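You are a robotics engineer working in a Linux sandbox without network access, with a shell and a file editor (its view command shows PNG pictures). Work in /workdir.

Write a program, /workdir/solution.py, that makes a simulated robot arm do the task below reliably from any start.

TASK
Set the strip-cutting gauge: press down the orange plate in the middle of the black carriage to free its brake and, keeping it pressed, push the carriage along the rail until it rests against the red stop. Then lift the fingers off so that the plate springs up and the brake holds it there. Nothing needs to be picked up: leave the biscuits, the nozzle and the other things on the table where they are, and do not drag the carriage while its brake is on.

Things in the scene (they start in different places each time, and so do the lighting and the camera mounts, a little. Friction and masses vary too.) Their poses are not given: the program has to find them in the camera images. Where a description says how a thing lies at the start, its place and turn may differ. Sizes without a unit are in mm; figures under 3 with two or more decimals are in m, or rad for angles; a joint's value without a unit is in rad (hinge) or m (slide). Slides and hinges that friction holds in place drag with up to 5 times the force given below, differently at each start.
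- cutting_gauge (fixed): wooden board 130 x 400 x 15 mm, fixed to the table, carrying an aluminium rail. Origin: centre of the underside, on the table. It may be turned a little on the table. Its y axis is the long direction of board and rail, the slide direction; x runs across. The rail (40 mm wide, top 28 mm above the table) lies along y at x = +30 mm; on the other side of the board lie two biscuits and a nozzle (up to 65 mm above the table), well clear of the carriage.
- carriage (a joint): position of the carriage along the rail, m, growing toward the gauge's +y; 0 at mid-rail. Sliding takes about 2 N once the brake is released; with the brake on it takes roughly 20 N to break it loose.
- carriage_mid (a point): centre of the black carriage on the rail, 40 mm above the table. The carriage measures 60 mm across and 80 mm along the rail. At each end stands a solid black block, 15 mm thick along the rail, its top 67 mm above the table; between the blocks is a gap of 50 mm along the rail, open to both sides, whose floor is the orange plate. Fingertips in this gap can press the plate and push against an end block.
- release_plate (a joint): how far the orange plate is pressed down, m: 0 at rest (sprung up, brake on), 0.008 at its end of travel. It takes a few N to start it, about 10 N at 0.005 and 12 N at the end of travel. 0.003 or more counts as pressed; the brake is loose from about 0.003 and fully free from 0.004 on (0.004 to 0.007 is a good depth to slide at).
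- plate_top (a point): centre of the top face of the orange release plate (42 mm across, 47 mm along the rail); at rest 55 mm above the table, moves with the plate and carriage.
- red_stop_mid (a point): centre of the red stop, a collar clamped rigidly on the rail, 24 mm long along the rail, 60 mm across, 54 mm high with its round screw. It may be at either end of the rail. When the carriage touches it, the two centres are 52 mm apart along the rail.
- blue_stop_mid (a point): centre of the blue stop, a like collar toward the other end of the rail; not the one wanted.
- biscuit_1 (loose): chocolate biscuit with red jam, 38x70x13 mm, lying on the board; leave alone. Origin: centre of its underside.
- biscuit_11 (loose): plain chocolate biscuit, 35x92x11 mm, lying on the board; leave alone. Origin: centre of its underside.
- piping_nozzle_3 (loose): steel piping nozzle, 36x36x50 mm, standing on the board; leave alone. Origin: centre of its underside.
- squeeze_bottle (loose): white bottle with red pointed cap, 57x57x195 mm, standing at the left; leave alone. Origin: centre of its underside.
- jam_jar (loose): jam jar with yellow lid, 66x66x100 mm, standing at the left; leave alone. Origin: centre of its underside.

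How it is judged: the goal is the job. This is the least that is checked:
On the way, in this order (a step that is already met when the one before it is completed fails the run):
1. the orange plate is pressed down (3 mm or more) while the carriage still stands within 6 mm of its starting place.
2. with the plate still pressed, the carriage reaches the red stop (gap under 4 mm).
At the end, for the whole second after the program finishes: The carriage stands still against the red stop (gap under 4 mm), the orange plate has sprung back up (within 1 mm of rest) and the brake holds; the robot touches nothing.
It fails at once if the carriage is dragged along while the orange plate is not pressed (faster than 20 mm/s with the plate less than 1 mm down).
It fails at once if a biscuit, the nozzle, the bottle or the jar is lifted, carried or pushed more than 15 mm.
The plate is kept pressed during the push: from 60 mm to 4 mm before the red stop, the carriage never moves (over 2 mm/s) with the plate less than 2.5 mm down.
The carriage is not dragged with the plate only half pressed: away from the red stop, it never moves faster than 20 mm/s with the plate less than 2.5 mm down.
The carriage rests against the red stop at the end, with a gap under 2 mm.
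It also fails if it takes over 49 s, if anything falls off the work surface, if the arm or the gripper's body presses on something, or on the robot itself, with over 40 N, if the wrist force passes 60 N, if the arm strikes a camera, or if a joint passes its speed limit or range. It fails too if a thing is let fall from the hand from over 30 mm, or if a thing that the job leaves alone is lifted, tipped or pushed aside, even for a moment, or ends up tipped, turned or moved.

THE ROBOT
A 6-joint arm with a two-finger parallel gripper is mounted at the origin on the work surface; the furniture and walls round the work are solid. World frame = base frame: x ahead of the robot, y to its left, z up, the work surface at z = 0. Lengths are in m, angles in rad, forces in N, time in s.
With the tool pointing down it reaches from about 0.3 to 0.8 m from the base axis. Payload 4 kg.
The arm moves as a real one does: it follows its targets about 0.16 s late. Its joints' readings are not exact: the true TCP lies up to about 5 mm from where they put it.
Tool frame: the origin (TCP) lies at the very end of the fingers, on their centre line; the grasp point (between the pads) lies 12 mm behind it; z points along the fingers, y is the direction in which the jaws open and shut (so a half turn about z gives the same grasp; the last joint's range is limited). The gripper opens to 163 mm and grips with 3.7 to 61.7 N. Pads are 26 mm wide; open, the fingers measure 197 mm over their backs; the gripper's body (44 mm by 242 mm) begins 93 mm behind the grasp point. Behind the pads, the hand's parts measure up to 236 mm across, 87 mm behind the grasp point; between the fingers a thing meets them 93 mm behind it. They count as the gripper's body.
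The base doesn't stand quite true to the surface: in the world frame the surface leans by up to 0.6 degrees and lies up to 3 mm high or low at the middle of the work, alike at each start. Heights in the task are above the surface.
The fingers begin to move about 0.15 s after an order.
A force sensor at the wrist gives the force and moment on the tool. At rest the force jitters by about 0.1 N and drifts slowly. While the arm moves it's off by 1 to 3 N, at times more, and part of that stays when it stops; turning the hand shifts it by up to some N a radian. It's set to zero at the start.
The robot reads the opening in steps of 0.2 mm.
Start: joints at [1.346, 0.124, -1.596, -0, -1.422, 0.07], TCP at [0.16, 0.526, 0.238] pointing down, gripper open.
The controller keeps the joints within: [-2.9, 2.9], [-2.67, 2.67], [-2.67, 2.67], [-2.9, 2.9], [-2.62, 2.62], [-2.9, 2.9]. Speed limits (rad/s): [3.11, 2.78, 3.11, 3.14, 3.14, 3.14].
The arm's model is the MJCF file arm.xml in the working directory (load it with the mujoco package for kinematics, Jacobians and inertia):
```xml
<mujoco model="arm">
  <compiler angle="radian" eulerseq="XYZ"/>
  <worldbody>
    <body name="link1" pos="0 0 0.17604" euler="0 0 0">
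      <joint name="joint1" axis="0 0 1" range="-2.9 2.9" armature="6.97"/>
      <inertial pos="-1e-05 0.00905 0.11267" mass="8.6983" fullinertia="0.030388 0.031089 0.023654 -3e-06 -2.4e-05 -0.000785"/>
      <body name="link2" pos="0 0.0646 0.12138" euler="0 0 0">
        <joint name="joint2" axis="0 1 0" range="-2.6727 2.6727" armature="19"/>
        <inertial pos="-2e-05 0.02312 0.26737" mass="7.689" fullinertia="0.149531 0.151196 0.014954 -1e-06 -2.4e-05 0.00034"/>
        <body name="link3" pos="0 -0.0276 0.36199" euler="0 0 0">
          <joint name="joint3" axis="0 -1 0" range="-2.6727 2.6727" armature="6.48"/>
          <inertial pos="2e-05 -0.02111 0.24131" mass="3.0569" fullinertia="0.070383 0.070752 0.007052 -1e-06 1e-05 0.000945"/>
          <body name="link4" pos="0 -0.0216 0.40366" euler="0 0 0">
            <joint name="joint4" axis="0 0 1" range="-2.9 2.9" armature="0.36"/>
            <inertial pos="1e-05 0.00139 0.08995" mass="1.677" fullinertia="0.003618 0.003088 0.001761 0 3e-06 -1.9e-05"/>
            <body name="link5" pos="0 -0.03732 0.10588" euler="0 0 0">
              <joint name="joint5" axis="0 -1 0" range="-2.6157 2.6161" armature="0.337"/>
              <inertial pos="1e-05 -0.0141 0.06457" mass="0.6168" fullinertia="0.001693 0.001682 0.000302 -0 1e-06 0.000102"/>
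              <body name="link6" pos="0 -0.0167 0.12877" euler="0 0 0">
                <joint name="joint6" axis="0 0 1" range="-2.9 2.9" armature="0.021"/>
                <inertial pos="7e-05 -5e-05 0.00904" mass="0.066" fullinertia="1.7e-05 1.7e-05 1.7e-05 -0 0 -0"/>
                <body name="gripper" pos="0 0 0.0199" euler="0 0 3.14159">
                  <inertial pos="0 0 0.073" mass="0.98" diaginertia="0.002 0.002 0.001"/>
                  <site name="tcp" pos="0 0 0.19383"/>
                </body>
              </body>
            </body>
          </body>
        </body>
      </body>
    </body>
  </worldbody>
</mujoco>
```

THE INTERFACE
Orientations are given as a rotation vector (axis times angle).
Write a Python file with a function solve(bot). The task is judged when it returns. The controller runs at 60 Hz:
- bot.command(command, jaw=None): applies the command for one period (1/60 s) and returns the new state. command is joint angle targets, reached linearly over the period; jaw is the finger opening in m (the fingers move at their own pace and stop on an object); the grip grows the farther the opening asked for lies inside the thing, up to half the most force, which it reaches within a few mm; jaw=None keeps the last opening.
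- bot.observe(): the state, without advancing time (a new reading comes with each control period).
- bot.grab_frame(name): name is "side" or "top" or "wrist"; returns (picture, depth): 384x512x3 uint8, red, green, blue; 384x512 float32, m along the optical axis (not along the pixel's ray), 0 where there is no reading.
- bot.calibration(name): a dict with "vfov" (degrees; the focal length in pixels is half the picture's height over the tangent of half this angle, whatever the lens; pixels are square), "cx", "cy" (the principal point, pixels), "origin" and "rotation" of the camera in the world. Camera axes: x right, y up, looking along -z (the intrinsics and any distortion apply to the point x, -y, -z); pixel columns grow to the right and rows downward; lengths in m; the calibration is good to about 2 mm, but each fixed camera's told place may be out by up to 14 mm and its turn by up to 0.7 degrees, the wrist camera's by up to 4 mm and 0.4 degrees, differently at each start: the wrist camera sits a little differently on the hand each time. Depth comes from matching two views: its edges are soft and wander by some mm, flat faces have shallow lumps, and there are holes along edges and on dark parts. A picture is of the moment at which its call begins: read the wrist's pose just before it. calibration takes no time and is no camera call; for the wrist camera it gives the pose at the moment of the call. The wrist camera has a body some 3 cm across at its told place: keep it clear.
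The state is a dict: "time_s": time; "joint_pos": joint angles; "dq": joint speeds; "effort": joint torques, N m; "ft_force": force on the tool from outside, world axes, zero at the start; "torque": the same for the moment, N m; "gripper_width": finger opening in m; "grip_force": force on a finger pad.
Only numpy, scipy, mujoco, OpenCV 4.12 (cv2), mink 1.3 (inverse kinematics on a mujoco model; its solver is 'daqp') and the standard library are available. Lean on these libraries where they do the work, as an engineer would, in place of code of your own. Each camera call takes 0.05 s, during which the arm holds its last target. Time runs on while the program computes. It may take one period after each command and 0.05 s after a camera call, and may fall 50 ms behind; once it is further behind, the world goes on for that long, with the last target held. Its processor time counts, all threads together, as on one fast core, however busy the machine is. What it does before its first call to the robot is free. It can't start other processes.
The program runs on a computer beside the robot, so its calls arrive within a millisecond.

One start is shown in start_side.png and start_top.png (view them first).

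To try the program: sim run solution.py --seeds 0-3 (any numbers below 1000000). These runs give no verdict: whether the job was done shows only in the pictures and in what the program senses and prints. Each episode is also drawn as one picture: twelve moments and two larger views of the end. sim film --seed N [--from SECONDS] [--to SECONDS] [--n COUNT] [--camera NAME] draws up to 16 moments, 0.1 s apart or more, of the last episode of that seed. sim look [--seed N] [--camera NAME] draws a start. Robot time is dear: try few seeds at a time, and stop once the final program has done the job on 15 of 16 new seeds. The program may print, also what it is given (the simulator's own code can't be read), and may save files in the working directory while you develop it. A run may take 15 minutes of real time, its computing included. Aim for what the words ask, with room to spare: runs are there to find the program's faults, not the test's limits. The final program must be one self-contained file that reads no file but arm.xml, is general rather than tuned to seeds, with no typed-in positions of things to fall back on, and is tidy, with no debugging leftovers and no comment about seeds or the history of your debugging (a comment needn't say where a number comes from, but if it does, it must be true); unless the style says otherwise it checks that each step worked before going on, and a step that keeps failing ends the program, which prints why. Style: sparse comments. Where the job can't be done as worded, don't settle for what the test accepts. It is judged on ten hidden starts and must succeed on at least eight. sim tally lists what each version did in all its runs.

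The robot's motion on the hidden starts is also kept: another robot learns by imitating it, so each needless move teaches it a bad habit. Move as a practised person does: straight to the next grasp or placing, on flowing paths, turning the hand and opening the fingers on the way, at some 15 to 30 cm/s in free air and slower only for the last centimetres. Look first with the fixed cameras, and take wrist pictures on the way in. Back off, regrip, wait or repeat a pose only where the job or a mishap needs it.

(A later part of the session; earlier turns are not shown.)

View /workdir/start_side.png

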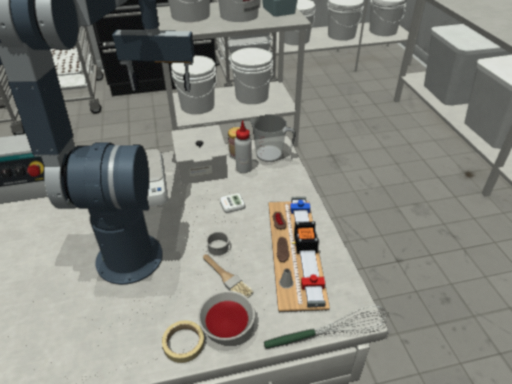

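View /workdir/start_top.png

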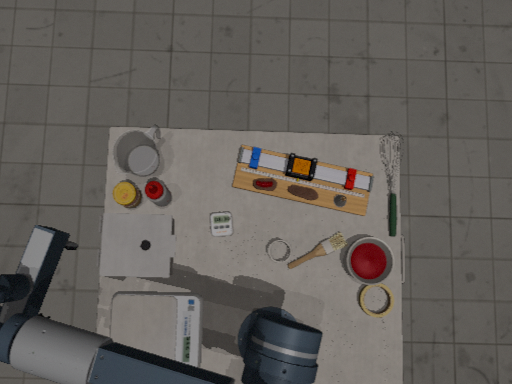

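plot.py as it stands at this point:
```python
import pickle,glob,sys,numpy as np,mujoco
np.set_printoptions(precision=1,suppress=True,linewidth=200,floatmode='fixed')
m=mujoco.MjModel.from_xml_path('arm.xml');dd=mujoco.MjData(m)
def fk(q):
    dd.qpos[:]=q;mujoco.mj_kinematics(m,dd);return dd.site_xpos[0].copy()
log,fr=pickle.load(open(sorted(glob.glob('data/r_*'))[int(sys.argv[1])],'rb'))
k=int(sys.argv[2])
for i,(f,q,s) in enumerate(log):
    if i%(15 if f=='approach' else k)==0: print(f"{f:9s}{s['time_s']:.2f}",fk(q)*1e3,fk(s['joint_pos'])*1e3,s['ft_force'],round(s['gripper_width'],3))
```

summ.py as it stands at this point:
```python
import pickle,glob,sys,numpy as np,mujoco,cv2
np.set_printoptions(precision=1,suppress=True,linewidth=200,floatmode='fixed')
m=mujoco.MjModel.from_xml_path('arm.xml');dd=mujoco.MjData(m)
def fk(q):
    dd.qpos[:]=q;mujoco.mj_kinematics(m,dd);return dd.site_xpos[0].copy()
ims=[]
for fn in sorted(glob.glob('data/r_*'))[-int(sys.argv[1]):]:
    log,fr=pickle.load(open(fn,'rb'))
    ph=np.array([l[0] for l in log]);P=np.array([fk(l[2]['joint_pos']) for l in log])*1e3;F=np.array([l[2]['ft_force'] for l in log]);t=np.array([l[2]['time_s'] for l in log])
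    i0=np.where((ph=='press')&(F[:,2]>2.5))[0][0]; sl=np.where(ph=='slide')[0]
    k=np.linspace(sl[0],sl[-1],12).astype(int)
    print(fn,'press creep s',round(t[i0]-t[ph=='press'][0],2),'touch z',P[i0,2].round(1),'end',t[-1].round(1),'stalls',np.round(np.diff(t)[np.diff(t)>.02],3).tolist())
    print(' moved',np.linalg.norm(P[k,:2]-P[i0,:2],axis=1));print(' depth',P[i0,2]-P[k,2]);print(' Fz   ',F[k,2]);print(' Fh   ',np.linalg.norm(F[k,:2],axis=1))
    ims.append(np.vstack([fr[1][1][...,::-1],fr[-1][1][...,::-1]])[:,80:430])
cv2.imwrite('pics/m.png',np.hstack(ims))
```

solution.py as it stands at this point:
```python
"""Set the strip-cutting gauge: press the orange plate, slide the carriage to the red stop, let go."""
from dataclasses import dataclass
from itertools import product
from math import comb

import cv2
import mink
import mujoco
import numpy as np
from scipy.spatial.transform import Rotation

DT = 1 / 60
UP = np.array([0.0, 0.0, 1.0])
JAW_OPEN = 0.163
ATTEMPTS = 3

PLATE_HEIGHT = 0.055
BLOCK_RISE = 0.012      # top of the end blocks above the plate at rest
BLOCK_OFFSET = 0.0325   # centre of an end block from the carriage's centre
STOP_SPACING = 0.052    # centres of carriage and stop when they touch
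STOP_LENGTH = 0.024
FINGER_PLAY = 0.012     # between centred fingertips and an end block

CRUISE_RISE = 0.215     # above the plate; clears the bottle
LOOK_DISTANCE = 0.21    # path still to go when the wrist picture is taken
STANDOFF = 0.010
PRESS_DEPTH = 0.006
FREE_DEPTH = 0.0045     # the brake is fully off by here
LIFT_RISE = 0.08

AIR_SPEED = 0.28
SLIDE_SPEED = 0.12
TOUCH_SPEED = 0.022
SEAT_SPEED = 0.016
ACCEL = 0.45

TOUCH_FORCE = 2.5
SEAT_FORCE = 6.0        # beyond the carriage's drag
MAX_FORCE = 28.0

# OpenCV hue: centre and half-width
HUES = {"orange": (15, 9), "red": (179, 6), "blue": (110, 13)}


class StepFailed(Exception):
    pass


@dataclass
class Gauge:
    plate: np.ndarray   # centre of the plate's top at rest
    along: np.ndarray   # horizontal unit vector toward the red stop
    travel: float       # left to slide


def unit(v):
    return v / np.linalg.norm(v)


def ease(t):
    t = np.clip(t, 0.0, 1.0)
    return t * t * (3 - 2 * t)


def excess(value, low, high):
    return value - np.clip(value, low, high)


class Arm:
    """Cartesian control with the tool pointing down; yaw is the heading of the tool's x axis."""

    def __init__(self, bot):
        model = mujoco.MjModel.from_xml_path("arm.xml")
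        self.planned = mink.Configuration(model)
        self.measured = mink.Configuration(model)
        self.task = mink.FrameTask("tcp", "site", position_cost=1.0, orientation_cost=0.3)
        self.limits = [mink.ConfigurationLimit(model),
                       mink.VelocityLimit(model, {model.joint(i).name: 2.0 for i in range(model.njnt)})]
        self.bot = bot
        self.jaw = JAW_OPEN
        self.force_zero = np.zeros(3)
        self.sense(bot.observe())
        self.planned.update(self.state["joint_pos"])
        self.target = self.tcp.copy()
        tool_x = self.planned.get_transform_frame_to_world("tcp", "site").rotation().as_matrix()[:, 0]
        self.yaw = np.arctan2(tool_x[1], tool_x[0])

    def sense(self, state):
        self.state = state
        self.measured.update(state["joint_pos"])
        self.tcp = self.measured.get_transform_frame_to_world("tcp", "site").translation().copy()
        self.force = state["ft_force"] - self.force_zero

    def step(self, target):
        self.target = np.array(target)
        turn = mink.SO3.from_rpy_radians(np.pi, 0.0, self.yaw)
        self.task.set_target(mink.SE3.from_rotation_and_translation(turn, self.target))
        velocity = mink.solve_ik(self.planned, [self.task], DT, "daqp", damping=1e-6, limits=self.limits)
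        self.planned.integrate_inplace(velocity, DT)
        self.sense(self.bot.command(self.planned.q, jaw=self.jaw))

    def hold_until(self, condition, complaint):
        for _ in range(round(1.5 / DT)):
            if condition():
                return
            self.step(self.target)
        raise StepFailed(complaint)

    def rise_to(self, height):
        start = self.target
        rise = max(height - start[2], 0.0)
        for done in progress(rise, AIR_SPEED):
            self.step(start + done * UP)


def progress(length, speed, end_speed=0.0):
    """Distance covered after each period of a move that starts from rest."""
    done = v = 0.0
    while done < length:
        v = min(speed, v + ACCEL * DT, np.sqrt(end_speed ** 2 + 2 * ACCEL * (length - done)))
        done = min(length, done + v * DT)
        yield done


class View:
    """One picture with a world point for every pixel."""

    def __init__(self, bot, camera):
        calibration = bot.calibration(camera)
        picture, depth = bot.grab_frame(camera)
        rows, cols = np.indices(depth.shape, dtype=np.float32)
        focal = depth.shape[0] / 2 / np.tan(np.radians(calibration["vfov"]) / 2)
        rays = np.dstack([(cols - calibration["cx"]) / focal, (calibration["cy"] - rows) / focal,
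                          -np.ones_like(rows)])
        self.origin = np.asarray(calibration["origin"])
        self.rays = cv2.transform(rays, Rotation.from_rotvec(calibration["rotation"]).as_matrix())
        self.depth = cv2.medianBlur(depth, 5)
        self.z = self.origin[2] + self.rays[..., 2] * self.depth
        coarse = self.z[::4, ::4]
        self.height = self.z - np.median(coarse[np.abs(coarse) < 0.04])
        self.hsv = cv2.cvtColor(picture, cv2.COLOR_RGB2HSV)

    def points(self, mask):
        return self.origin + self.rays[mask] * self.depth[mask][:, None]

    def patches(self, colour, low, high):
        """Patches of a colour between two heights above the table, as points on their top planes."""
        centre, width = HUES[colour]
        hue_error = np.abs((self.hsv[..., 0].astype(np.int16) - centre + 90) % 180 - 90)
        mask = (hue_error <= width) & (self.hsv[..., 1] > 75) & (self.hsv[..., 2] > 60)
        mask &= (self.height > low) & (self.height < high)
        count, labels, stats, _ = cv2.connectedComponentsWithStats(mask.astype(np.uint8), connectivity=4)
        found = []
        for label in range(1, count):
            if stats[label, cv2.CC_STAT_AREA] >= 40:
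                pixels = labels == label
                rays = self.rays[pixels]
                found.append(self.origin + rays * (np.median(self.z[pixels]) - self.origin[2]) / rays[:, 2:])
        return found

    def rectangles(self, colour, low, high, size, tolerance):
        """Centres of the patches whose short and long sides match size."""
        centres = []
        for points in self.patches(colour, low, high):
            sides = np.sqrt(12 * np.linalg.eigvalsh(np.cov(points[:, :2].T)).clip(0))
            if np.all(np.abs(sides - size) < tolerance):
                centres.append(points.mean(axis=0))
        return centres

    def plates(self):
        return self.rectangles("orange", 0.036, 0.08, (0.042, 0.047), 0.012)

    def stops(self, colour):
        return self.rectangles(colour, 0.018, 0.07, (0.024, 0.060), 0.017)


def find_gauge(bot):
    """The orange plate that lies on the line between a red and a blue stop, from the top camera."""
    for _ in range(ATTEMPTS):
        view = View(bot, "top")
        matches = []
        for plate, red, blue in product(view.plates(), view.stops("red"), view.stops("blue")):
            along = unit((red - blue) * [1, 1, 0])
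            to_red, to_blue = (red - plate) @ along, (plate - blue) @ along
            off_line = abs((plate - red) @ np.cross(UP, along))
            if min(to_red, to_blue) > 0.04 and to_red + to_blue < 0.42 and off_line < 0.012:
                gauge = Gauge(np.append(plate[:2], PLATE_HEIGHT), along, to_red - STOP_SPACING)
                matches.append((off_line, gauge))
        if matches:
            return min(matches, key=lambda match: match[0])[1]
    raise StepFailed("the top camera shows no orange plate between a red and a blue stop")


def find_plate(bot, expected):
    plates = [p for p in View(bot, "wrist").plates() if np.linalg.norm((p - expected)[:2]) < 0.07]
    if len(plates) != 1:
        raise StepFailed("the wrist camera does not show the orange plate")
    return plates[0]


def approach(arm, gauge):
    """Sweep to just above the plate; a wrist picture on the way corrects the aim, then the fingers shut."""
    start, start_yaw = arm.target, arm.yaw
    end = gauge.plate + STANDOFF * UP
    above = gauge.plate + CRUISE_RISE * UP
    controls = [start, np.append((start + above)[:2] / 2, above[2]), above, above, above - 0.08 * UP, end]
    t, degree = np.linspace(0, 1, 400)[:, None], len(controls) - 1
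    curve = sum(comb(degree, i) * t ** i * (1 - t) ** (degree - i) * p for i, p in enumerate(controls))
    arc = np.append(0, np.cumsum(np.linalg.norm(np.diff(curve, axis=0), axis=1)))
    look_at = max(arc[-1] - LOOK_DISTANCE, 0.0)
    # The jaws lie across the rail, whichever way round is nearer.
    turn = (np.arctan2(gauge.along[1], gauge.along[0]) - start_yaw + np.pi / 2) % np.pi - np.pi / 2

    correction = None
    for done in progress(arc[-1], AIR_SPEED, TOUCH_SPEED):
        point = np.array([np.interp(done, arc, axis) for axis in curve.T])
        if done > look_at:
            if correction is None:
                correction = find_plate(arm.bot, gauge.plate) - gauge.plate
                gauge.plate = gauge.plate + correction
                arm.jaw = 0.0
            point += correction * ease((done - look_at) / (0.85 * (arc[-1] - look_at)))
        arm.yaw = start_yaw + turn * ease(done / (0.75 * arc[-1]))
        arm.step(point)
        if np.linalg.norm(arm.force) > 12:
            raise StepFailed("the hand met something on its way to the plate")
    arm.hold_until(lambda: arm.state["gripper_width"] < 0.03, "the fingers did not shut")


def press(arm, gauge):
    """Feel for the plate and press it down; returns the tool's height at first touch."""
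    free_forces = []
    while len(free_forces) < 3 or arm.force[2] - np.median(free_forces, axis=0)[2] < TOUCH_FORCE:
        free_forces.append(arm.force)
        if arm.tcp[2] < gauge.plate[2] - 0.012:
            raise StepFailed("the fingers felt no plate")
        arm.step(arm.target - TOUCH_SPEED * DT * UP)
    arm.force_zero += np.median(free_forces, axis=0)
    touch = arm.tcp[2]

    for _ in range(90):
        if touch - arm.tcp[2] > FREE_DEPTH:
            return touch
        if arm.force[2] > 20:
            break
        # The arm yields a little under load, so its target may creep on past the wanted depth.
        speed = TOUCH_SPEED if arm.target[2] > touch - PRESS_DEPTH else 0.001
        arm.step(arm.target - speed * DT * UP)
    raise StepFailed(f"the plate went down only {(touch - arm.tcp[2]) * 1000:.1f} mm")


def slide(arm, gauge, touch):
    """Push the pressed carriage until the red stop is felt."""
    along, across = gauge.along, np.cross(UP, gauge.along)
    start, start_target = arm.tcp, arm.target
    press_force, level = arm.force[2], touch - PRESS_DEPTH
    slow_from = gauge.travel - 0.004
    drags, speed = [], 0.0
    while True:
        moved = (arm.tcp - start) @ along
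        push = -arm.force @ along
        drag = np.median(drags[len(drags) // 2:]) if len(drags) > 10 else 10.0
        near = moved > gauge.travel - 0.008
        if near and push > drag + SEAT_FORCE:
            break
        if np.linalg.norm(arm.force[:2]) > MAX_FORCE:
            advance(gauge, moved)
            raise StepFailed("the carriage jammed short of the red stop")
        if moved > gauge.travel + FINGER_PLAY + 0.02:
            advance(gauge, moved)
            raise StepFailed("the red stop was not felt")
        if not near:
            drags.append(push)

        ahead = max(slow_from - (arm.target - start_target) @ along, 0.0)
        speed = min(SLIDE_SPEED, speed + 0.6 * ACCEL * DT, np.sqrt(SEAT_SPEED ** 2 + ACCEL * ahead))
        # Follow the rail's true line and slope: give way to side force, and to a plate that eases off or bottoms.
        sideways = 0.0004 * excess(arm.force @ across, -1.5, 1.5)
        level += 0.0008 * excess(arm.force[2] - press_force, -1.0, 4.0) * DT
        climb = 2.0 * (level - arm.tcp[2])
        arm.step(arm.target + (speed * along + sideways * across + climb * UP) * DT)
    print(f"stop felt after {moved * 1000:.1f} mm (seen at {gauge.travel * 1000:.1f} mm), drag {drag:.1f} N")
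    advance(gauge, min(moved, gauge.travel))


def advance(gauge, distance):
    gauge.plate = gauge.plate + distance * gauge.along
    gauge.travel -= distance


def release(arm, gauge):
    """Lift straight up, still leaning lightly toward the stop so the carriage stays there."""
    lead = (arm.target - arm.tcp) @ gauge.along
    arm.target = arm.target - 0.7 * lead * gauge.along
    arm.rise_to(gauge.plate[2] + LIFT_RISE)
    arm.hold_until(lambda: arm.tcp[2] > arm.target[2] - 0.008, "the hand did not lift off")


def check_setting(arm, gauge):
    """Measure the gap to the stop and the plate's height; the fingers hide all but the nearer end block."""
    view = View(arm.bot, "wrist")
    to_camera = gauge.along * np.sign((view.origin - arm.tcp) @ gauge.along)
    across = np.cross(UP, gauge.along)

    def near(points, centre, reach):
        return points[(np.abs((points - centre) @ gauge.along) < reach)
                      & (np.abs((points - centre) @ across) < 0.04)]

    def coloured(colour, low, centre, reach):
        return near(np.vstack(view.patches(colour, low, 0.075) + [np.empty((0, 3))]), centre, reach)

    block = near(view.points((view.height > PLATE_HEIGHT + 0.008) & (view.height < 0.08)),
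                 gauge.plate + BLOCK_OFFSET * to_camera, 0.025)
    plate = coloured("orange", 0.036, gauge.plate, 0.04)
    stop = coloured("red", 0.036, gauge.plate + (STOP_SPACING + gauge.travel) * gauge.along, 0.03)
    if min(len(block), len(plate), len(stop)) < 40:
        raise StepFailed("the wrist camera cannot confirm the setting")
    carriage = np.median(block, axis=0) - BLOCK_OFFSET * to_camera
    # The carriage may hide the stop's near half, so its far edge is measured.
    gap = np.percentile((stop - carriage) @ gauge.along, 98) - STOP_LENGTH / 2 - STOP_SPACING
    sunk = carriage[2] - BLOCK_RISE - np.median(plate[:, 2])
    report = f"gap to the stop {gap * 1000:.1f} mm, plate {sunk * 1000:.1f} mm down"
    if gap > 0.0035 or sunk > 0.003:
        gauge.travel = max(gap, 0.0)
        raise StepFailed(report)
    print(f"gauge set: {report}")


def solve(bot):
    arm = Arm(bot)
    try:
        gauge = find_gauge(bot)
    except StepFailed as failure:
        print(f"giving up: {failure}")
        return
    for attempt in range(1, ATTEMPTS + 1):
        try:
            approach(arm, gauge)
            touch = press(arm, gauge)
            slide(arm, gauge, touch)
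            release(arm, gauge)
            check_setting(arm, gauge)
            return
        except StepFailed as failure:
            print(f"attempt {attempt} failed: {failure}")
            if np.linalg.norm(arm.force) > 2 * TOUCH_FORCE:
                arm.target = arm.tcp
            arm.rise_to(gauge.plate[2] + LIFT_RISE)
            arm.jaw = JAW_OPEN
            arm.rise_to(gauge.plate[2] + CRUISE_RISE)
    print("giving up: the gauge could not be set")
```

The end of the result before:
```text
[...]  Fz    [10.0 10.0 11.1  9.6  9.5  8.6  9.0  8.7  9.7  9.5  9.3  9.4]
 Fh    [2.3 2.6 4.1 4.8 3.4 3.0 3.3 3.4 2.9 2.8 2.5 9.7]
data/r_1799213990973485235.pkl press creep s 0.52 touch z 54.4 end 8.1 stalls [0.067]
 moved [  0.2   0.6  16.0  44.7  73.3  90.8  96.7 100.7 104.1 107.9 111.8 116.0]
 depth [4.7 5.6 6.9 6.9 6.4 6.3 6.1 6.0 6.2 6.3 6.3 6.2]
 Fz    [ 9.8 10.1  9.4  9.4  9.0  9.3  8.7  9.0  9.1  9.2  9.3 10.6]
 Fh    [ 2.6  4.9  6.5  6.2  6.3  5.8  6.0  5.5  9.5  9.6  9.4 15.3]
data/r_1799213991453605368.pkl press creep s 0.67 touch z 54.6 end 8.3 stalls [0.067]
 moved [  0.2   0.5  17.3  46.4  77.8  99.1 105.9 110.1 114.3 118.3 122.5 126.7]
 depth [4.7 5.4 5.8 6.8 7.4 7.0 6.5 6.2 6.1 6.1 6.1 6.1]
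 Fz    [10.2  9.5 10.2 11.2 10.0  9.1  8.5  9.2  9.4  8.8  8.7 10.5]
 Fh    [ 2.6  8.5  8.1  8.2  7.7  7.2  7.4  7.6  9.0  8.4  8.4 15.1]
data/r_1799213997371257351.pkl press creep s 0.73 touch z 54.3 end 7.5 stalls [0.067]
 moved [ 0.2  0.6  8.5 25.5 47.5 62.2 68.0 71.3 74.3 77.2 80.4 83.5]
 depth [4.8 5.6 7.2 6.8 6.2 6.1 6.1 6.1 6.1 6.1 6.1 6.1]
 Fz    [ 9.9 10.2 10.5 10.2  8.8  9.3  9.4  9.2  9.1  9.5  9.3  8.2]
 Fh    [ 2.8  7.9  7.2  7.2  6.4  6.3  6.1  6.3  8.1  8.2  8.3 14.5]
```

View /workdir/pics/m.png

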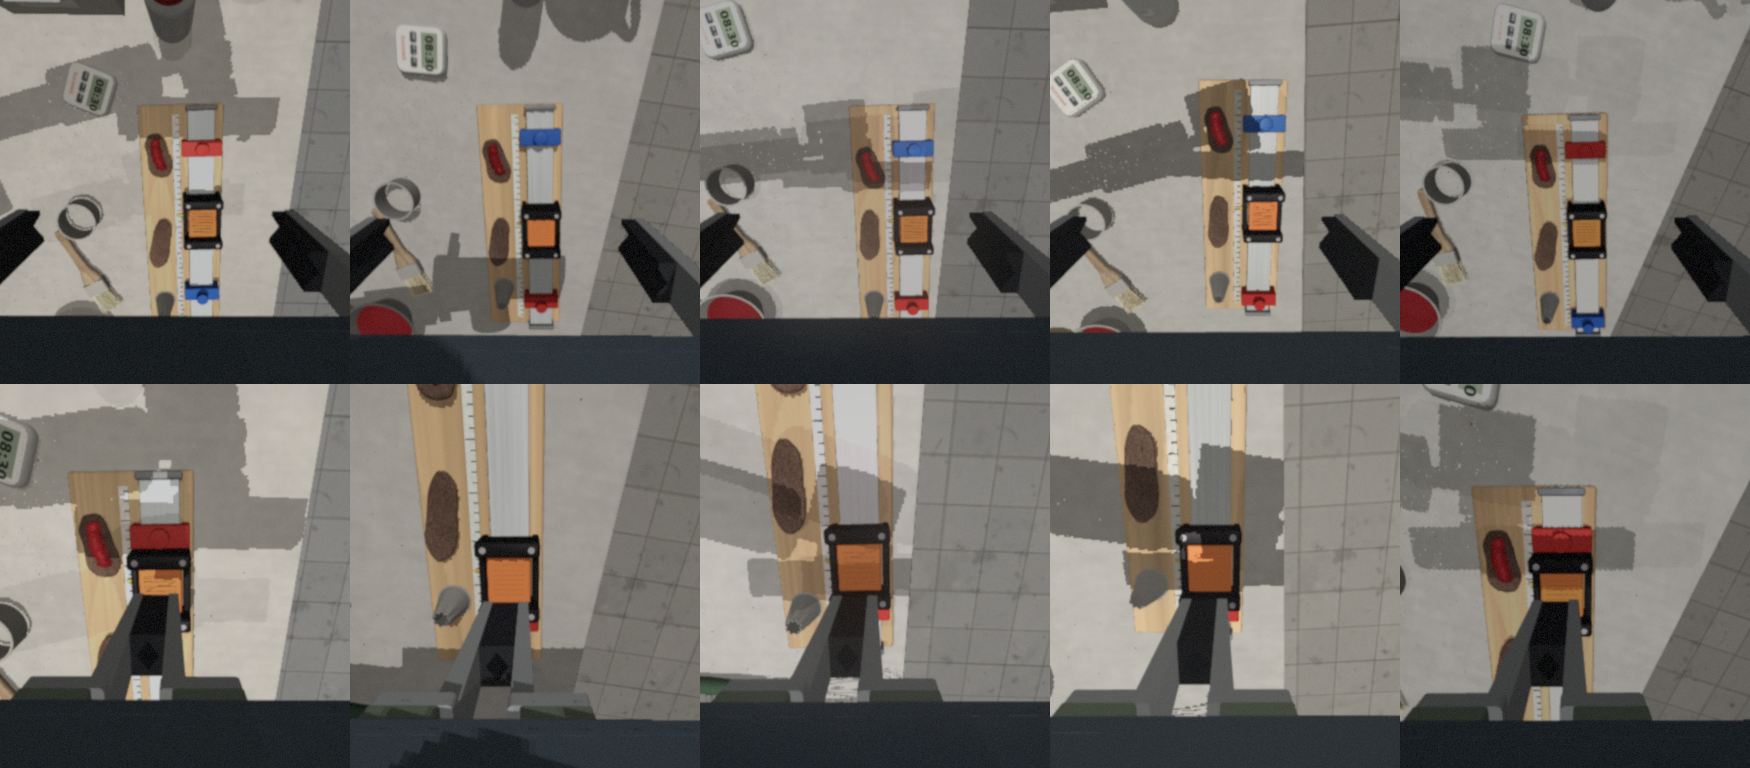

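```bash
cd /workdir; python plot.py -1 1 | awk '$2>6.3' | head -36; cat > an5.py <<'E'
import pickle,glob,sys,numpy as np,cv2,solution as S
np.set_printoptions(precision=1,suppress=True,linewidth=200)
class B:
    def __init__(s,fr): s.fr=fr
    def calibration(s,n): return s.fr[3]
    def grab_frame(s,n): return s.fr[1:3]
for fn in sorted(glob.glob('data/r_*')):
    log,fr=pickle.load(open(fn,'rb'))
    g=S.find_gauge(B(fr[0])); p=S.find_plate(B(fr[1]),g.plate)+g.travel*g.along
    v=S.View(B(fr[2]),'wrist'); a=g.along; x=np.cross(S.UP,a); sg=np.sign(a[1])
    def near(P,c,r): return P[(abs((P-c)@a)<r)&(abs((P-c)@x)<.04)]
    bl=near(v.points((v.height>.063)&(v.height<.08)),p+.0325*sg*a,.025)
    c=np.median(bl,0)-.0325*sg*a
    pl=near(np.vstack(v.patches('orange',.036,.075)),p,.04)
    out=[]
    for lo in (.036,.03,.02):
        st=near(np.vstack(v.patches('red',lo,.075)),p+.052*a,.03); out+= [len(st),(np.percentile((st-c)@a,98)-.064)*1e3]
    print(sg,np.array(out),'plate ext',np.percentile((pl-c)@a,[1,99])*1e3,'block',np.percentile((bl-c)@a,[2,50,98])*1e3,'cam',(v.origin-c)@x*1e3)
E
python an5.py
```

```text
slide    6.32 [457.5  64.0  48.7] [459.2  60.9  48.2] [ 2.3 -7.8  9.2] 0.001
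slide    6.33 [457.4  64.3  48.7] [459.1  61.1  48.2] [ 2.1 -7.9  9.2] 0.001
slide    6.35 [457.3  64.5  48.7] [459.0  61.4  48.2] [ 2.1 -7.8  9.3] 0.001
slide    6.37 [457.2  64.8  48.7] [458.9  61.6  48.2] [ 2.1 -8.0  9.2] 0.001
slide    6.38 [457.1  65.0  48.7] [458.8  61.9  48.2] [ 1.9 -7.9  9.3] 0.001
slide    6.40 [457.0  65.3  48.8] [458.8  62.1  48.2] [ 1.8 -8.0  9.1] 0.001
slide    6.42 [456.9  65.5  48.8] [458.7  62.4  48.2] [ 1.9 -8.0  9.3] 0.001
slide    6.43 [456.8  65.8  48.8] [458.6  62.6  48.2] [ 1.9 -8.0  9.2] 0.001
slide    6.45 [456.8  66.0  48.8] [458.5  62.9  48.2] [ 1.8 -8.3  9.2] 0.001
slide    6.47 [456.7  66.3  48.8] [458.4  63.1  48.2] [ 2.0 -8.4  9.0] 0.001
slide    6.48 [456.6  66.5  48.8] [458.3  63.4  48.2] [ 1.9 -8.1  9.0] 0.001
slide    6.50 [456.5  66.8  48.8] [458.2  63.6  48.2] [ 1.8 -8.1  9.0] 0.001
slide    6.52 [456.4  67.0  48.8] [458.1  63.9  48.2] [ 1.8 -8.1  9.0] 0.001
slide    6.53 [456.3  67.3  48.8] [458.0  64.1  48.2] [ 1.6 -8.3  9.0] 0.001
slide    6.55 [456.2  67.5  48.8] [457.9  64.4  48.2] [ 1.7 -8.4  9.2] 0.001
slide    6.57 [456.1  67.8  48.8] [457.8  64.6  48.2] [ 1.8 -8.4  9.1] 0.001
slide    6.58 [456.0  68.0  48.8] [457.7  64.9  48.2] [ 1.9 -8.3  9.1] 0.001
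slide    6.60 [455.9  68.3  48.8] [457.6  65.1  48.2] [ 1.9 -8.4  9.0] 0.001
slide    6.62 [455.9  68.5  48.8] [457.6  65.3  48.2] [  4.1 -13.9   8.2] 0.001
rise_to  6.63 [456.7  66.1  48.9] [457.6  65.3  48.2] [  4.3 -14.4   6.6] 0.001
rise_to  6.65 [456.7  66.1  49.1] [457.6  65.3  48.3] [  3.9 -13.9   6.0] 0.001
rise_to  6.67 [456.7  66.1  49.5] [457.6  65.3  48.3] [  5.2 -16.0   5.9] 0.001
rise_to  6.68 [456.7  66.1  50.0] [457.6  65.3  48.3] [  5.2 -15.1   6.2] 0.001
rise_to  6.70 [456.7  66.1  50.6] [457.6  65.3  48.3] [  5.2 -14.3   6.1] 0.001
rise_to  6.72 [456.7  66.1  51.4] [457.6  65.3  48.3] [  5.4 -14.1   5.2] 0.001
rise_to  6.73 [456.7  66.1  52.3] [457.6  65.3  48.3] [  5.6 -14.1   3.6] 0.001
rise_to  6.75 [456.7  66.1  53.3] [457.6  65.3  48.3] [  5.9 -14.0   1.6] 0.001
rise_to  6.77 [456.7  66.1  54.4] [457.6  65.3  48.4] [  5.1 -14.3   1.3] 0.001
rise_to  6.78 [456.7  66.1  55.6] [457.6  65.3  48.4] [  3.7 -14.5   1.6] 0.001
rise_to  6.80 [456.7  66.1  57.0] [457.6  65.3  48.6] [  3.8 -14.5   1.2] 0.001
rise_to  6.82 [456.7  66.1  58.5] [457.6  65.3  48.8] [  4.4 -14.4   2.0] 0.001
rise_to  6.83 [456.7  66.1  60.1] [457.5  65.3  49.1] [  6.7 -14.1   1.1] 0.001
rise_to  6.85 [456.7  66.1  61.9] [457.4  65.2  49.5] [  8.0 -13.9   0.6] 0.001
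rise_to  6.87 [456.7  66.1  63.8] [457.4  65.2  49.9] [  9.3 -14.3  -0.2] 0.001
rise_to  6.88 [456.7  66.1  65.8] [457.2  65.2  50.5] [ 10.9 -13.9  -2.8] 0.001
rise_to  6.90 [456.7  66.1  67.9] [457.1  65.2  51.2] [ 11.9 -14.3  -4.7] 0.001
-1.0 [149.   -2.1 156.   -0.8 158.   -0.8] plate ext [-23.4  24.1] block [-38.8 -32.8 -26.1] cam 15.532685200499488
1.0 [1421.    -0.4 1466.    -0.4 1483.    -0.4] plate ext [-10.7  22.3] block [25.  32.4 39.1] cam -15.942480986771915
-1.0 [48.  -2.8 58.  -1.3 60.  -1.3] plate ext [-21.3  22.7] block [-39.1 -32.5 -25.5] cam 16.92504157941281
-1.0 [111.   -1.7 112.   -1.7 112.   -1.7] plate ext [-22.2  23.7] block [-39.3 -32.4 -24.7] cam 16.885882320680775
-1.0 [85.  -2.  87.  -1.9 87.  -1.9] plate ext [-22.2  23.8] block [-38.4 -32.5 -25.5] cam 15.996536882509435
1.0 [1407.    -1.1 1464.    -1.1 1478.    -1.1] plate ext [-18.7  21.6] block [25.3 32.7 38.7] cam -14.3580644081292
```

```bash
cd /workdir; python plot.py -1 1 | awk '$2>6.89' | head -24; echo; python plot.py -4 2 | awk '$2>5.8' | head -24; echo;  python plot.py -5 2 | awk '$2>5.9' | head -20
```

```text
rise_to  6.90 [456.7  66.1  67.9] [457.1  65.2  51.2] [ 11.9 -14.3  -4.7] 0.001
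rise_to  6.92 [456.7  66.1  70.1] [456.9  65.1  51.9] [ 12.9 -14.8  -7.6] 0.001
rise_to  6.93 [456.7  66.1  72.5] [456.7  65.1  52.8] [ 13.9 -15.4 -11.3] 0.001
rise_to  6.95 [456.7  66.1  75.0] [456.4  65.0  53.8] [ 14.1 -16.8 -15.4] 0.001
rise_to  6.97 [456.7  66.1  77.6] [456.0  64.8  54.9] [ 13.2 -17.5 -17.5] 0.001
rise_to  6.98 [456.7  66.1  80.4] [455.5  64.6  56.1] [ 12.8 -18.0 -19.5] 0.001
rise_to  7.00 [456.7  66.1  83.3] [454.9  64.5  57.5] [ 11.6 -18.8 -20.2] 0.001
rise_to  7.02 [456.7  66.1  86.3] [454.4  64.3  59.0] [ 11.2 -18.9 -20.6] 0.001
rise_to  7.03 [456.7  66.1  89.4] [453.9  64.1  60.6] [ 10.2 -18.7 -20.8] 0.001
rise_to  7.05 [456.7  66.1  92.6] [453.5  64.0  62.4] [  9.4 -18.7 -20.3] 0.001
rise_to  7.07 [456.7  66.1  96.0] [453.1  63.9  64.4] [  8.1 -17.4 -18.8] 0.001
rise_to  7.08 [456.7  66.1  99.2] [452.7  63.9  66.6] [  3.5 -10.0  -9.7] 0.001
rise_to  7.10 [456.7  66.1 102.3] [452.4  64.1  69.1] [-0.6  1.4 -0.0] 0.001
rise_to  7.12 [456.7  66.1 105.3] [452.0  64.2  71.7] [-1.0  0.1 -0.3] 0.001
rise_to  7.13 [456.7  66.1 108.1] [451.9  64.3  74.5] [-1.5  0.6 -0.6] 0.001
rise_to  7.15 [456.7  66.1 110.8] [452.0  64.5  77.6] [-0.6 -0.1  0.0] 0.001
rise_to  7.17 [456.7  66.1 113.4] [452.3  64.6  80.8] [-0.6 -0.3 -0.2] 0.001
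rise_to  7.18 [456.7  66.1 115.8] [452.7  64.7  84.0] [ 0.0 -0.0 -0.6] 0.001
rise_to  7.20 [456.7  66.1 118.1] [453.2  64.8  87.3] [ 0.2 -0.1 -0.4] 0.001
rise_to  7.22 [456.7  66.1 120.3] [453.6  64.9  90.5] [-0.1 -0.0 -0.5] 0.001
rise_to  7.23 [456.7  66.1 122.4] [454.0  64.9  93.7] [-0.6  0.1 -0.3] 0.001
rise_to  7.25 [456.7  66.1 124.3] [454.4  65.0  96.9] [-0.5  0.1 -0.3] 0.001
rise_to  7.27 [456.7  66.1 126.1] [454.7  65.1 100.0] [-0.5  0.4  0.1] 0.001
rise_to  7.28 [456.7  66.1 127.8] [454.9  65.2 102.9] [-0.1 -0.2  0.7] 0.001

slide    5.82 [ 508.4 -122.4   49.4] [ 508.2 -118.1   48.4] [1.0 2.7 9.1] 0.001
slide    5.85 [ 508.5 -122.9   49.4] [ 508.3 -118.6   48.4] [0.8 2.4 9.3] 0.001
slide    5.88 [ 508.6 -123.4   49.4] [ 508.3 -119.2   48.4] [1.2 2.4 9.2] 0.001
slide    5.92 [ 508.6 -124.0   49.4] [ 508.4 -119.7   48.4] [0.8 2.6 9.3] 0.001
slide    5.95 [ 508.7 -124.5   49.4] [ 508.5 -120.2   48.4] [0.8 2.8 9.0] 0.001
slide    5.98 [ 508.8 -125.0   49.3] [ 508.6 -120.7   48.4] [1.0 2.8 9.1] 0.001
slide    6.02 [ 508.9 -125.6   49.3] [ 508.6 -121.2   48.4] [0.9 8.2 9.1] 0.001
rise_to  6.05 [ 508.4 -122.7   49.5] [ 508.6 -121.5   48.3] [0.9 9.9 9.5] 0.001
rise_to  6.08 [ 508.4 -122.7   50.1] [ 508.6 -121.8   48.3] [0.7 9.7 9.2] 0.001
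rise_to  6.12 [ 508.4 -122.7   51.2] [ 508.6 -121.8   48.2] [ 1.0 10.0  9.2] 0.001
rise_to  6.15 [ 508.4 -122.7   52.8] [ 508.6 -121.8   48.2] [ 1.7 10.0  9.3] 0.001
rise_to  6.18 [ 508.4 -122.7   55.0] [ 508.5 -121.8   48.3] [3.1 9.7 9.0] 0.001
rise_to  6.22 [ 508.4 -122.7   57.6] [ 508.4 -121.8   48.3] [5.3 9.2 8.3] 0.001
rise_to  6.25 [ 508.4 -122.7   60.7] [ 508.3 -121.8   48.8] [6.1 7.7 8.4] 0.001
rise_to  6.28 [ 508.4 -122.7   64.3] [ 508.2 -121.8   49.7] [5.8 5.5 7.5] 0.001
rise_to  6.32 [ 508.4 -122.7   68.5] [ 508.1 -121.8   51.3] [6.0 3.9 6.7] 0.001
rise_to  6.35 [ 508.4 -122.7   73.1] [ 507.7 -121.8   53.4] [3.5 1.0 2.9] 0.001
rise_to  6.38 [ 508.4 -122.7   78.2] [ 506.6 -121.6   55.8] [-0.2  0.2 -1.5] 0.001
rise_to  6.42 [ 508.4 -122.7   83.8] [ 505.5 -121.4   58.7] [-0.4  0.0 -0.9] 0.001
rise_to  6.45 [ 508.4 -122.7   90.0] [ 504.9 -121.3   62.3] [ 0.2  0.1 -0.4] 0.001
rise_to  6.48 [ 508.4 -122.7   96.4] [ 504.8 -121.3   66.8] [ 0.1  0.7 -0.6] 0.001
rise_to  6.52 [ 508.4 -122.7  102.3] [ 505.1 -121.4   72.2] [ 0.2 -0.5 -0.8] 0.001
rise_to  6.55 [ 508.4 -122.7  107.8] [ 505.7 -121.5   78.2] [ 0.8 -0.0 -0.8] 0.001
rise_to  6.58 [ 508.4 -122.7  112.7] [ 506.4 -121.6   84.6] [ 0.6 -0.4 -0.7] 0.001

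slide    5.92 [454.1  69.6  49.2] [453.5  65.8  47.8] [-0.1 -8.8 10.0] 0.001
slide    5.95 [454.1  70.2  49.2] [453.4  66.3  47.8] [-0.1 -8.7  9.9] 0.001
slide    5.98 [454.1  70.7  49.2] [453.4  66.9  47.8] [-0.0 -8.7 10.0] 0.001
slide    6.02 [454.1  71.2  49.3] [453.3  67.3  47.9] [  0.9 -14.4   8.8] 0.001
rise_to  6.05 [454.2  68.5  49.6] [453.3  67.3  47.9] [  1.3 -15.1   7.2] 0.001
rise_to  6.08 [454.2  68.5  50.5] [453.3  67.3  47.9] [  1.8 -16.3   8.0] 0.001
rise_to  6.12 [454.2  68.5  51.9] [453.3  67.3  47.9] [  2.3 -15.1   7.7] 0.001
rise_to  6.15 [454.2  68.5  53.8] [453.3  67.3  47.9] [  3.6 -14.9   6.5] 0.001
rise_to  6.18 [454.2  68.5  56.1] [453.3  67.3  48.0] [  4.8 -14.5   4.4] 0.001
rise_to  6.22 [454.2  68.5  59.0] [453.2  67.3  48.2] [  5.8 -12.8   3.2] 0.001
rise_to  6.25 [454.2  68.5  62.4] [453.0  67.3  48.9] [  6.2 -10.8   3.4] 0.001
rise_to  6.28 [454.2  68.5  66.3] [452.9  67.2  50.1] [ 5.8 -8.8  3.4] 0.001
rise_to  6.32 [454.2  68.5  70.6] [452.8  67.2  52.0] [ 5.1 -6.7  2.3] 0.001
rise_to  6.35 [454.2  68.5  75.5] [452.5  67.2  54.4] [ 3.4 -3.6 -0.2] 0.001
rise_to  6.38 [454.2  68.5  80.9] [451.7  67.1  57.1] [ 0.1 -0.6 -1.6] 0.001
rise_to  6.42 [454.2  68.5  86.8] [450.9  67.1  60.4] [ 0.3 -1.4 -2.3] 0.001
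rise_to  6.45 [454.2  68.5  93.1] [450.4  67.1  64.5] [-0.0 -1.9 -2.6] 0.001
rise_to  6.48 [454.2  68.5  99.4] [450.5  67.3  69.3] [ 0.3 -0.8 -1.0] 0.001
rise_to  6.52 [454.2  68.5 105.1] [450.9  67.5  74.9] [ 0.2 -0.5 -1.2] 0.001
rise_to  6.55 [454.2  68.5 110.4] [451.4  67.6  80.9] [-0.0 -0.5 -0.8] 0.001
```

```bash
cd /workdir; python - <<'E'
s=open('solution.py').read()
def rep(a,b):
    global s
    assert s.count(a)==1,a
    s=s.replace(a,b)
a=s.index("def release("); b=s.index("def check_setting")
s=s[:a]+'''def release(arm, gauge):
    """Let the plate up, then ease clear of the end block and rise until the camera is over the rail."""
    along, across = gauge.along, np.cross(UP, gauge.along)
    start = arm.target - ((arm.target - arm.tcp) @ along) * along
    rise = gauge.plate[2] + LIFT_RISE - start[2]
    camera_offset = (arm.bot.calibration("wrist")["origin"] - gauge.plate) @ across
    for done in progress(rise, AIR_SPEED, gentle=0.010):
        back = 0.004 * ease((done - PRESS_DEPTH) / 0.008)
        aside = camera_offset * ease((done - 0.02) / (rise - 0.02))
        arm.step(start + done * UP - back * along - aside * across)
    arm.hold_until(lambda: arm.tcp[2] > arm.target[2] - 0.008, "the hand did not lift off")


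'''+s[b:]
rep('''def progress(length, speed, end_speed=0.0):
    """Distance covered after each period of a move that starts from rest."""''','''def progress(length, speed, end_speed=0.0, gentle=0.0):
    """Distance covered after each period of a move from rest; the first stretch may be gentle."""''')
rep("        v = min(speed, v + ACCEL * DT, np.sqrt(end","        limit = GENTLE_SPEED if done < gentle else speed\n        v = min(limit, v + ACCEL * DT, np.sqrt(end")
rep("TOUCH_SPEED = 0.022","GENTLE_SPEED = 0.035\nTOUCH_SPEED = 0.022")
rep('coloured("red", 0.036,','coloured("red", 0.028,')
rep("gauge.along, 98)","gauge.along, 99)")
rep("gap > 0.0035 or","gap > 0.002 or")
rep('''the fingers hide all but the nearer end block."""''','''the nearer end block locates the carriage."""''')
open('solution.py','w').write(s)
E
cat solution.py wrap.txt > dbg.py; sim run dbg.py --seeds 6-9; python summ.py 4; for i in 1 2 3 4; do python plot.py -$i 3 | grep release | head -16; echo; done
```

View /workdir/pics/m.png

```text
seed 6: ran (9.02 s)
  peaks (forces smoothed over 0.04 s; joint_speed as a share of its limit): {'wrist_N': 16.17, 'joint_speed': 0.36}
  printed:
    stop felt after 83.5 mm (seen at 72.1 mm), drag 6.7 N
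    gauge set: gap to the stop -1.3 mm, plate -0.3 mm down
seed 7: ran (9.65 s)
  peaks (forces smoothed over 0.04 s; joint_speed as a share of its limit): {'wrist_N': 17.86, 'joint_speed': 0.22}
  printed:
    stop felt after 102.8 mm (seen at 87.3 mm), drag 7.4 N
    gauge set: gap to the stop 1.1 mm, plate -0.1 mm down
seed 8: ran (9.25 s)
  peaks (forces smoothed over 0.04 s; joint_speed as a share of its limit): {'wrist_N': 16.88, 'joint_speed': 0.35}
  printed:
    stop felt after 113.4 mm (seen at 99.7 mm), drag 7.9 N
    gauge set: gap to the stop -1.4 mm, plate -0.2 mm down
seed 9: ran (9.25 s)
  peaks (forces smoothed over 0.04 s; joint_speed as a share of its limit): {'wrist_N': 17.67, 'joint_speed': 0.32}
  printed:
    stop felt after 104.4 mm (seen at 92.8 mm), drag 3.6 N
    gauge set: gap to the stop -0.4 mm, plate -0.1 mm down
seed 6 drawn, picture: /workdir/pics/film_13_6.png
seed 7 drawn, picture: /workdir/pics/film_13_7.png
seed 8 drawn, picture: /workdir/pics/film_13_8.png
seed 9 drawn, picture: /workdir/pics/film_13_9.png
4 run
data/r_1799214065333083371.pkl press creep s 0.73 touch z 54.3 end 7.7 stalls [0.067]
 moved [ 0.2  0.6  8.5 25.5 47.5 62.2 68.0 71.3 74.3 77.2 80.4 83.5]
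 depth [4.8 5.6 7.2 6.8 6.2 6.1 6.1 6.1 6.1 6.1 6.1 6.1]
 Fz    [ 9.9 10.2 10.5 10.2  8.8  9.3  9.4  9.2  9.1  9.5  9.3  8.2]
 Fh    [ 2.8  7.9  7.2  7.2  6.4  6.3  6.1  6.3  8.1  8.2  8.3 14.5]
data/r_1799214067529986252.pkl press creep s 0.77 touch z 54.0 end 8.3 stalls [0.067]
 moved [  0.2   0.2  12.6  40.6  65.3  79.0  83.4  87.4  91.0  95.0  98.8 102.7]
 depth [4.4 5.8 7.0 6.3 6.1 6.0 5.9 5.9 5.7 5.5 5.6 5.7]
 Fz    [ 9.9 10.5  9.9  8.7  9.7  9.5  9.6  9.5  9.1  8.7  8.8  9.6]
 Fh    [ 3.0  4.6  8.2  7.2  7.5  7.2  7.2  7.3  8.3  8.1  8.1 13.3]
data/r_1799214068133076473.pkl press creep s 0.62 touch z 54.0 end 7.9 stalls [0.067]
 moved [  0.3   0.6  10.7  33.0  58.6  78.4  87.7  91.5  94.2  97.6 101.0 104.3]
 depth [4.9 5.7 7.3 6.9 6.7 6.5 6.3 6.1 5.8 5.7 5.8 5.9]
 Fz    [10.1 10.0 11.0 10.9 10.3 10.8 10.2  9.9  9.0  8.8  9.1  9.0]
 Fh    [ 3.2  4.1  3.5  5.2  5.5  6.4  5.7  5.0  9.2  9.0  8.7 16.4]
data/r_1799214068604269470.pkl press creep s 0.67 touch z 54.4 end 7.9 stalls [0.067]
 moved [  0.2   0.9  13.6  37.0  64.8  86.0  94.9  98.9 102.6 106.0 109.8 113.4]
 depth [4.8 5.7 7.2 6.7 6.5 6.3 6.2 6.1 5.9 5.9 5.9 6.0]
 Fz    [ 9.9 10.3 10.0  9.9  9.3  9.4  9.2  9.5  9.0  8.7  9.0  8.7]
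 Fh    [ 1.9  8.6  8.0  8.7  7.9  8.1  7.9  8.0  8.4  8.3  8.3 15.4]
release  6.92 [432.7 106.0  49.9] [433.4 106.2  48.5] [  4.9 -16.2   8.0] 0.001
release  6.97 [432.7 106.0  51.5] [433.4 106.2  48.5] [  4.9 -13.8   7.5] 0.001
release  7.02 [432.7 106.0  53.3] [433.4 106.2  48.6] [  4.6 -13.9   2.4] 0.001
release  7.07 [432.7 106.0  55.0] [433.3 106.2  49.0] [  5.4 -12.9   3.8] 0.001
release  7.12 [432.8 105.6  56.8] [433.2 106.1  49.9] [  6.3 -11.4   4.5] 0.001
release  7.17 [433.1 104.5  58.5] [433.1 106.1  51.1] [ 7.5 -9.5  4.0] 0.001
release  7.22 [433.6 103.0  60.6] [432.9 106.0  52.4] [ 6.8 -4.7  4.7] 0.001
release  7.27 [433.8 102.2  63.9] [432.8 105.7  54.0] [5.0 1.4 4.1] 0.001
release  7.32 [433.8 102.2  68.3] [431.9 105.1  55.7] [ 1.6  0.1 -0.8] 0.001
release  7.37 [433.6 102.1  73.8] [430.4 103.8  57.8] [-0.1 -0.4 -1.2] 0.001
release  7.42 [432.6 101.8  80.4] [430.1 102.9  61.0] [-0.3 -0.0 -1.2] 0.001
release  7.47 [430.7 101.3  88.1] [430.4 102.3  65.7] [ 0.3  0.5 -0.3] 0.001
release  7.52 [427.9 100.5  97.0] [430.6 102.0  72.0] [1.0 0.1 0.1] 0.001
release  7.57 [424.8  99.6 106.0] [430.2 101.6  79.4] [ 0.9  0.4 -0.1] 0.001
release  7.62 [422.2  98.9 113.8] [428.9 101.1  87.7] [ 0.7 -0.1 -0.6] 0.001
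release  7.67 [420.3  98.4 120.5] [426.9 100.5  96.4] [0.1 0.2 0.0] 0.001

release  6.92 [445.6  29.7  49.4] [446.2  29.8  48.1] [  2.0 -17.4   8.1] 0.001
release  6.97 [445.6  29.7  51.1] [446.2  29.7  48.1] [  2.0 -14.7   7.9] 0.001
release  7.02 [445.6  29.7  52.8] [446.3  29.7  48.2] [ 0.1 -9.3  7.6] 0.001
release  7.07 [445.6  29.7  54.6] [446.3  29.5  48.7] [ 0.3 -4.9  8.7] 0.001
release  7.12 [445.7  29.2  56.3] [446.2  29.4  49.6] [ 3.0 -3.3  7.9] 0.001
release  7.17 [445.8  28.1  58.1] [446.0  29.3  50.8] [ 3.7 -2.3  8.1] 0.001
release  7.22 [446.0  26.6  60.2] [445.9  29.2  52.2] [5.2 0.3 6.7] 0.001
release  7.27 [446.1  25.7  63.4] [445.8  29.0  53.7] [4.2 2.7 3.9] 0.001
release  7.32 [446.1  25.7  67.8] [444.7  28.1  55.3] [-0.2 -0.3 -0.8] 0.001
release  7.37 [445.9  25.7  73.3] [443.1  26.8  57.3] [-0.6 -1.1 -1.2] 0.001
release  7.42 [444.9  25.6  79.9] [442.6  26.1  60.4] [-0.4 -0.3 -1.0] 0.001
release  7.47 [443.0  25.3  87.7] [442.7  25.7  65.1] [-0.3 -0.0 -1.0] 0.001
release  7.52 [440.1  25.0  96.6] [442.9  25.5  71.4] [-0.2 -0.5 -1.3] 0.001
release  7.57 [437.0  24.6 105.4] [442.5  25.3  78.9] [-0.3  0.5 -0.7] 0.001
release  7.62 [434.4  24.3 113.1] [441.2  25.1  87.2] [-0.4  0.5 -0.3] 0.001
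release  7.67 [432.6  24.0 119.6] [439.2  24.8  95.9] [-0.4 -0.2  0.2] 0.001

release  7.27 [ 460.0 -144.2   49.1] [ 460.8 -144.5   48.3] [ 5.2 14.7 10.7] 0.001
release  7.32 [ 460.0 -144.2   50.2] [ 460.8 -144.5   48.3] [ 5.4 13.1 11.5] 0.001
release  7.37 [ 460.0 -144.2   52.0] [ 460.8 -144.4   48.4] [ 5.2 11.7  6.7] 0.001
release  7.42 [ 460.0 -144.2   53.7] [ 460.9 -144.3   48.6] [0.5 6.7 8.5] 0.001
release  7.47 [ 460.0 -144.2   55.5] [ 460.8 -144.2   49.2] [1.9 3.7 8.4] 0.001
release  7.52 [ 460.3 -143.5   57.2] [ 460.7 -144.1   50.2] [3.0 2.4 7.8] 0.001
release  7.57 [ 460.7 -142.3   59.0] [ 460.6 -144.0   51.5] [3.8 0.6 7.1] 0.001
release  7.62 [ 461.2 -140.8   61.5] [ 460.3 -143.7   52.8] [ 3.5 -1.7  4.2] 0.001
release  7.67 [ 461.3 -140.4   65.1] [ 459.2 -142.9   54.0] [-0.0  0.5 -0.7] 0.001
release  7.72 [ 461.3 -140.4   69.8] [ 457.8 -141.5   55.5] [-0.3  0.1 -1.0] 0.001
release  7.77 [ 460.9 -140.3   75.7] [ 457.5 -140.5   58.1] [ 0.1  0.1 -0.8] 0.001
release  7.82 [ 459.7 -139.9   82.7] [ 457.9 -139.9   62.2] [ 0.5  0.4 -1.2] 0.001
release  7.87 [ 457.6 -139.2   90.8] [ 458.4 -139.8   67.8] [ 0.7  0.5 -0.1] 0.001
release  7.92 [ 454.7 -138.2  100.1] [ 458.6 -139.7   74.5] [ 0.3  0.0 -0.3] 0.001
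release  7.97 [ 451.7 -137.2  108.9] [ 457.9 -139.4   82.3] [ 0.4 -0.4  0.4] 0.001
release  8.02 [ 449.3 -136.4  116.6] [ 456.3 -138.8   90.8] [ 0.1 -0.4  0.5] 0.001

release  6.67 [457.1  65.1  49.5] [457.6  65.3  48.3] [  5.1 -15.7   5.9] 0.001
release  6.72 [457.1  65.1  51.2] [457.6  65.3  48.3] [  4.7 -13.2   6.0] 0.001
release  6.77 [457.1  65.1  52.9] [457.6  65.3  48.3] [  5.2 -13.2   2.4] 0.001
release  6.82 [457.1  65.1  54.7] [457.6  65.3  48.6] [  3.9 -13.5   2.4] 0.001
release  6.87 [457.2  64.7  56.4] [457.5  65.2  49.3] [  6.7 -13.4   1.8] 0.001
release  6.92 [457.6  63.6  58.2] [457.4  65.2  50.4] [  8.5 -13.2   1.1] 0.001
release  6.97 [458.1  62.2  60.3] [457.2  65.1  51.7] [ 6.8 -6.7  5.3] 0.001
release  7.02 [458.4  61.4  63.6] [457.2  64.8  53.5] [4.6 0.6 5.5] 0.001
release  7.07 [458.4  61.4  67.9] [456.7  64.4  55.3] [-0.5  0.6  0.7] 0.001
release  7.12 [458.2  61.3  73.4] [455.3  63.4  57.4] [-0.9  0.4 -0.2] 0.001
release  7.17 [457.3  60.9  80.1] [454.8  62.5  60.5] [-0.5 -0.3 -0.6] 0.001
release  7.22 [455.5  60.3  87.8] [454.9  62.0  65.1] [-0.3 -0.1 -1.0] 0.001
release  7.27 [452.7  59.3  96.7] [455.0  61.5  71.3] [-0.4  0.4 -0.8] 0.001
release  7.32 [449.6  58.2 105.9] [454.7  61.0  78.8] [-0.3  0.8  0.2] 0.001
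release  7.37 [447.0  57.3 113.9] [453.6  60.2  87.2] [-0.2  0.1  0.4] 0.001
release  7.42 [445.1  56.6 120.8] [451.7  59.4  96.1] [-0.2  0.9  0.7] 0.001
```

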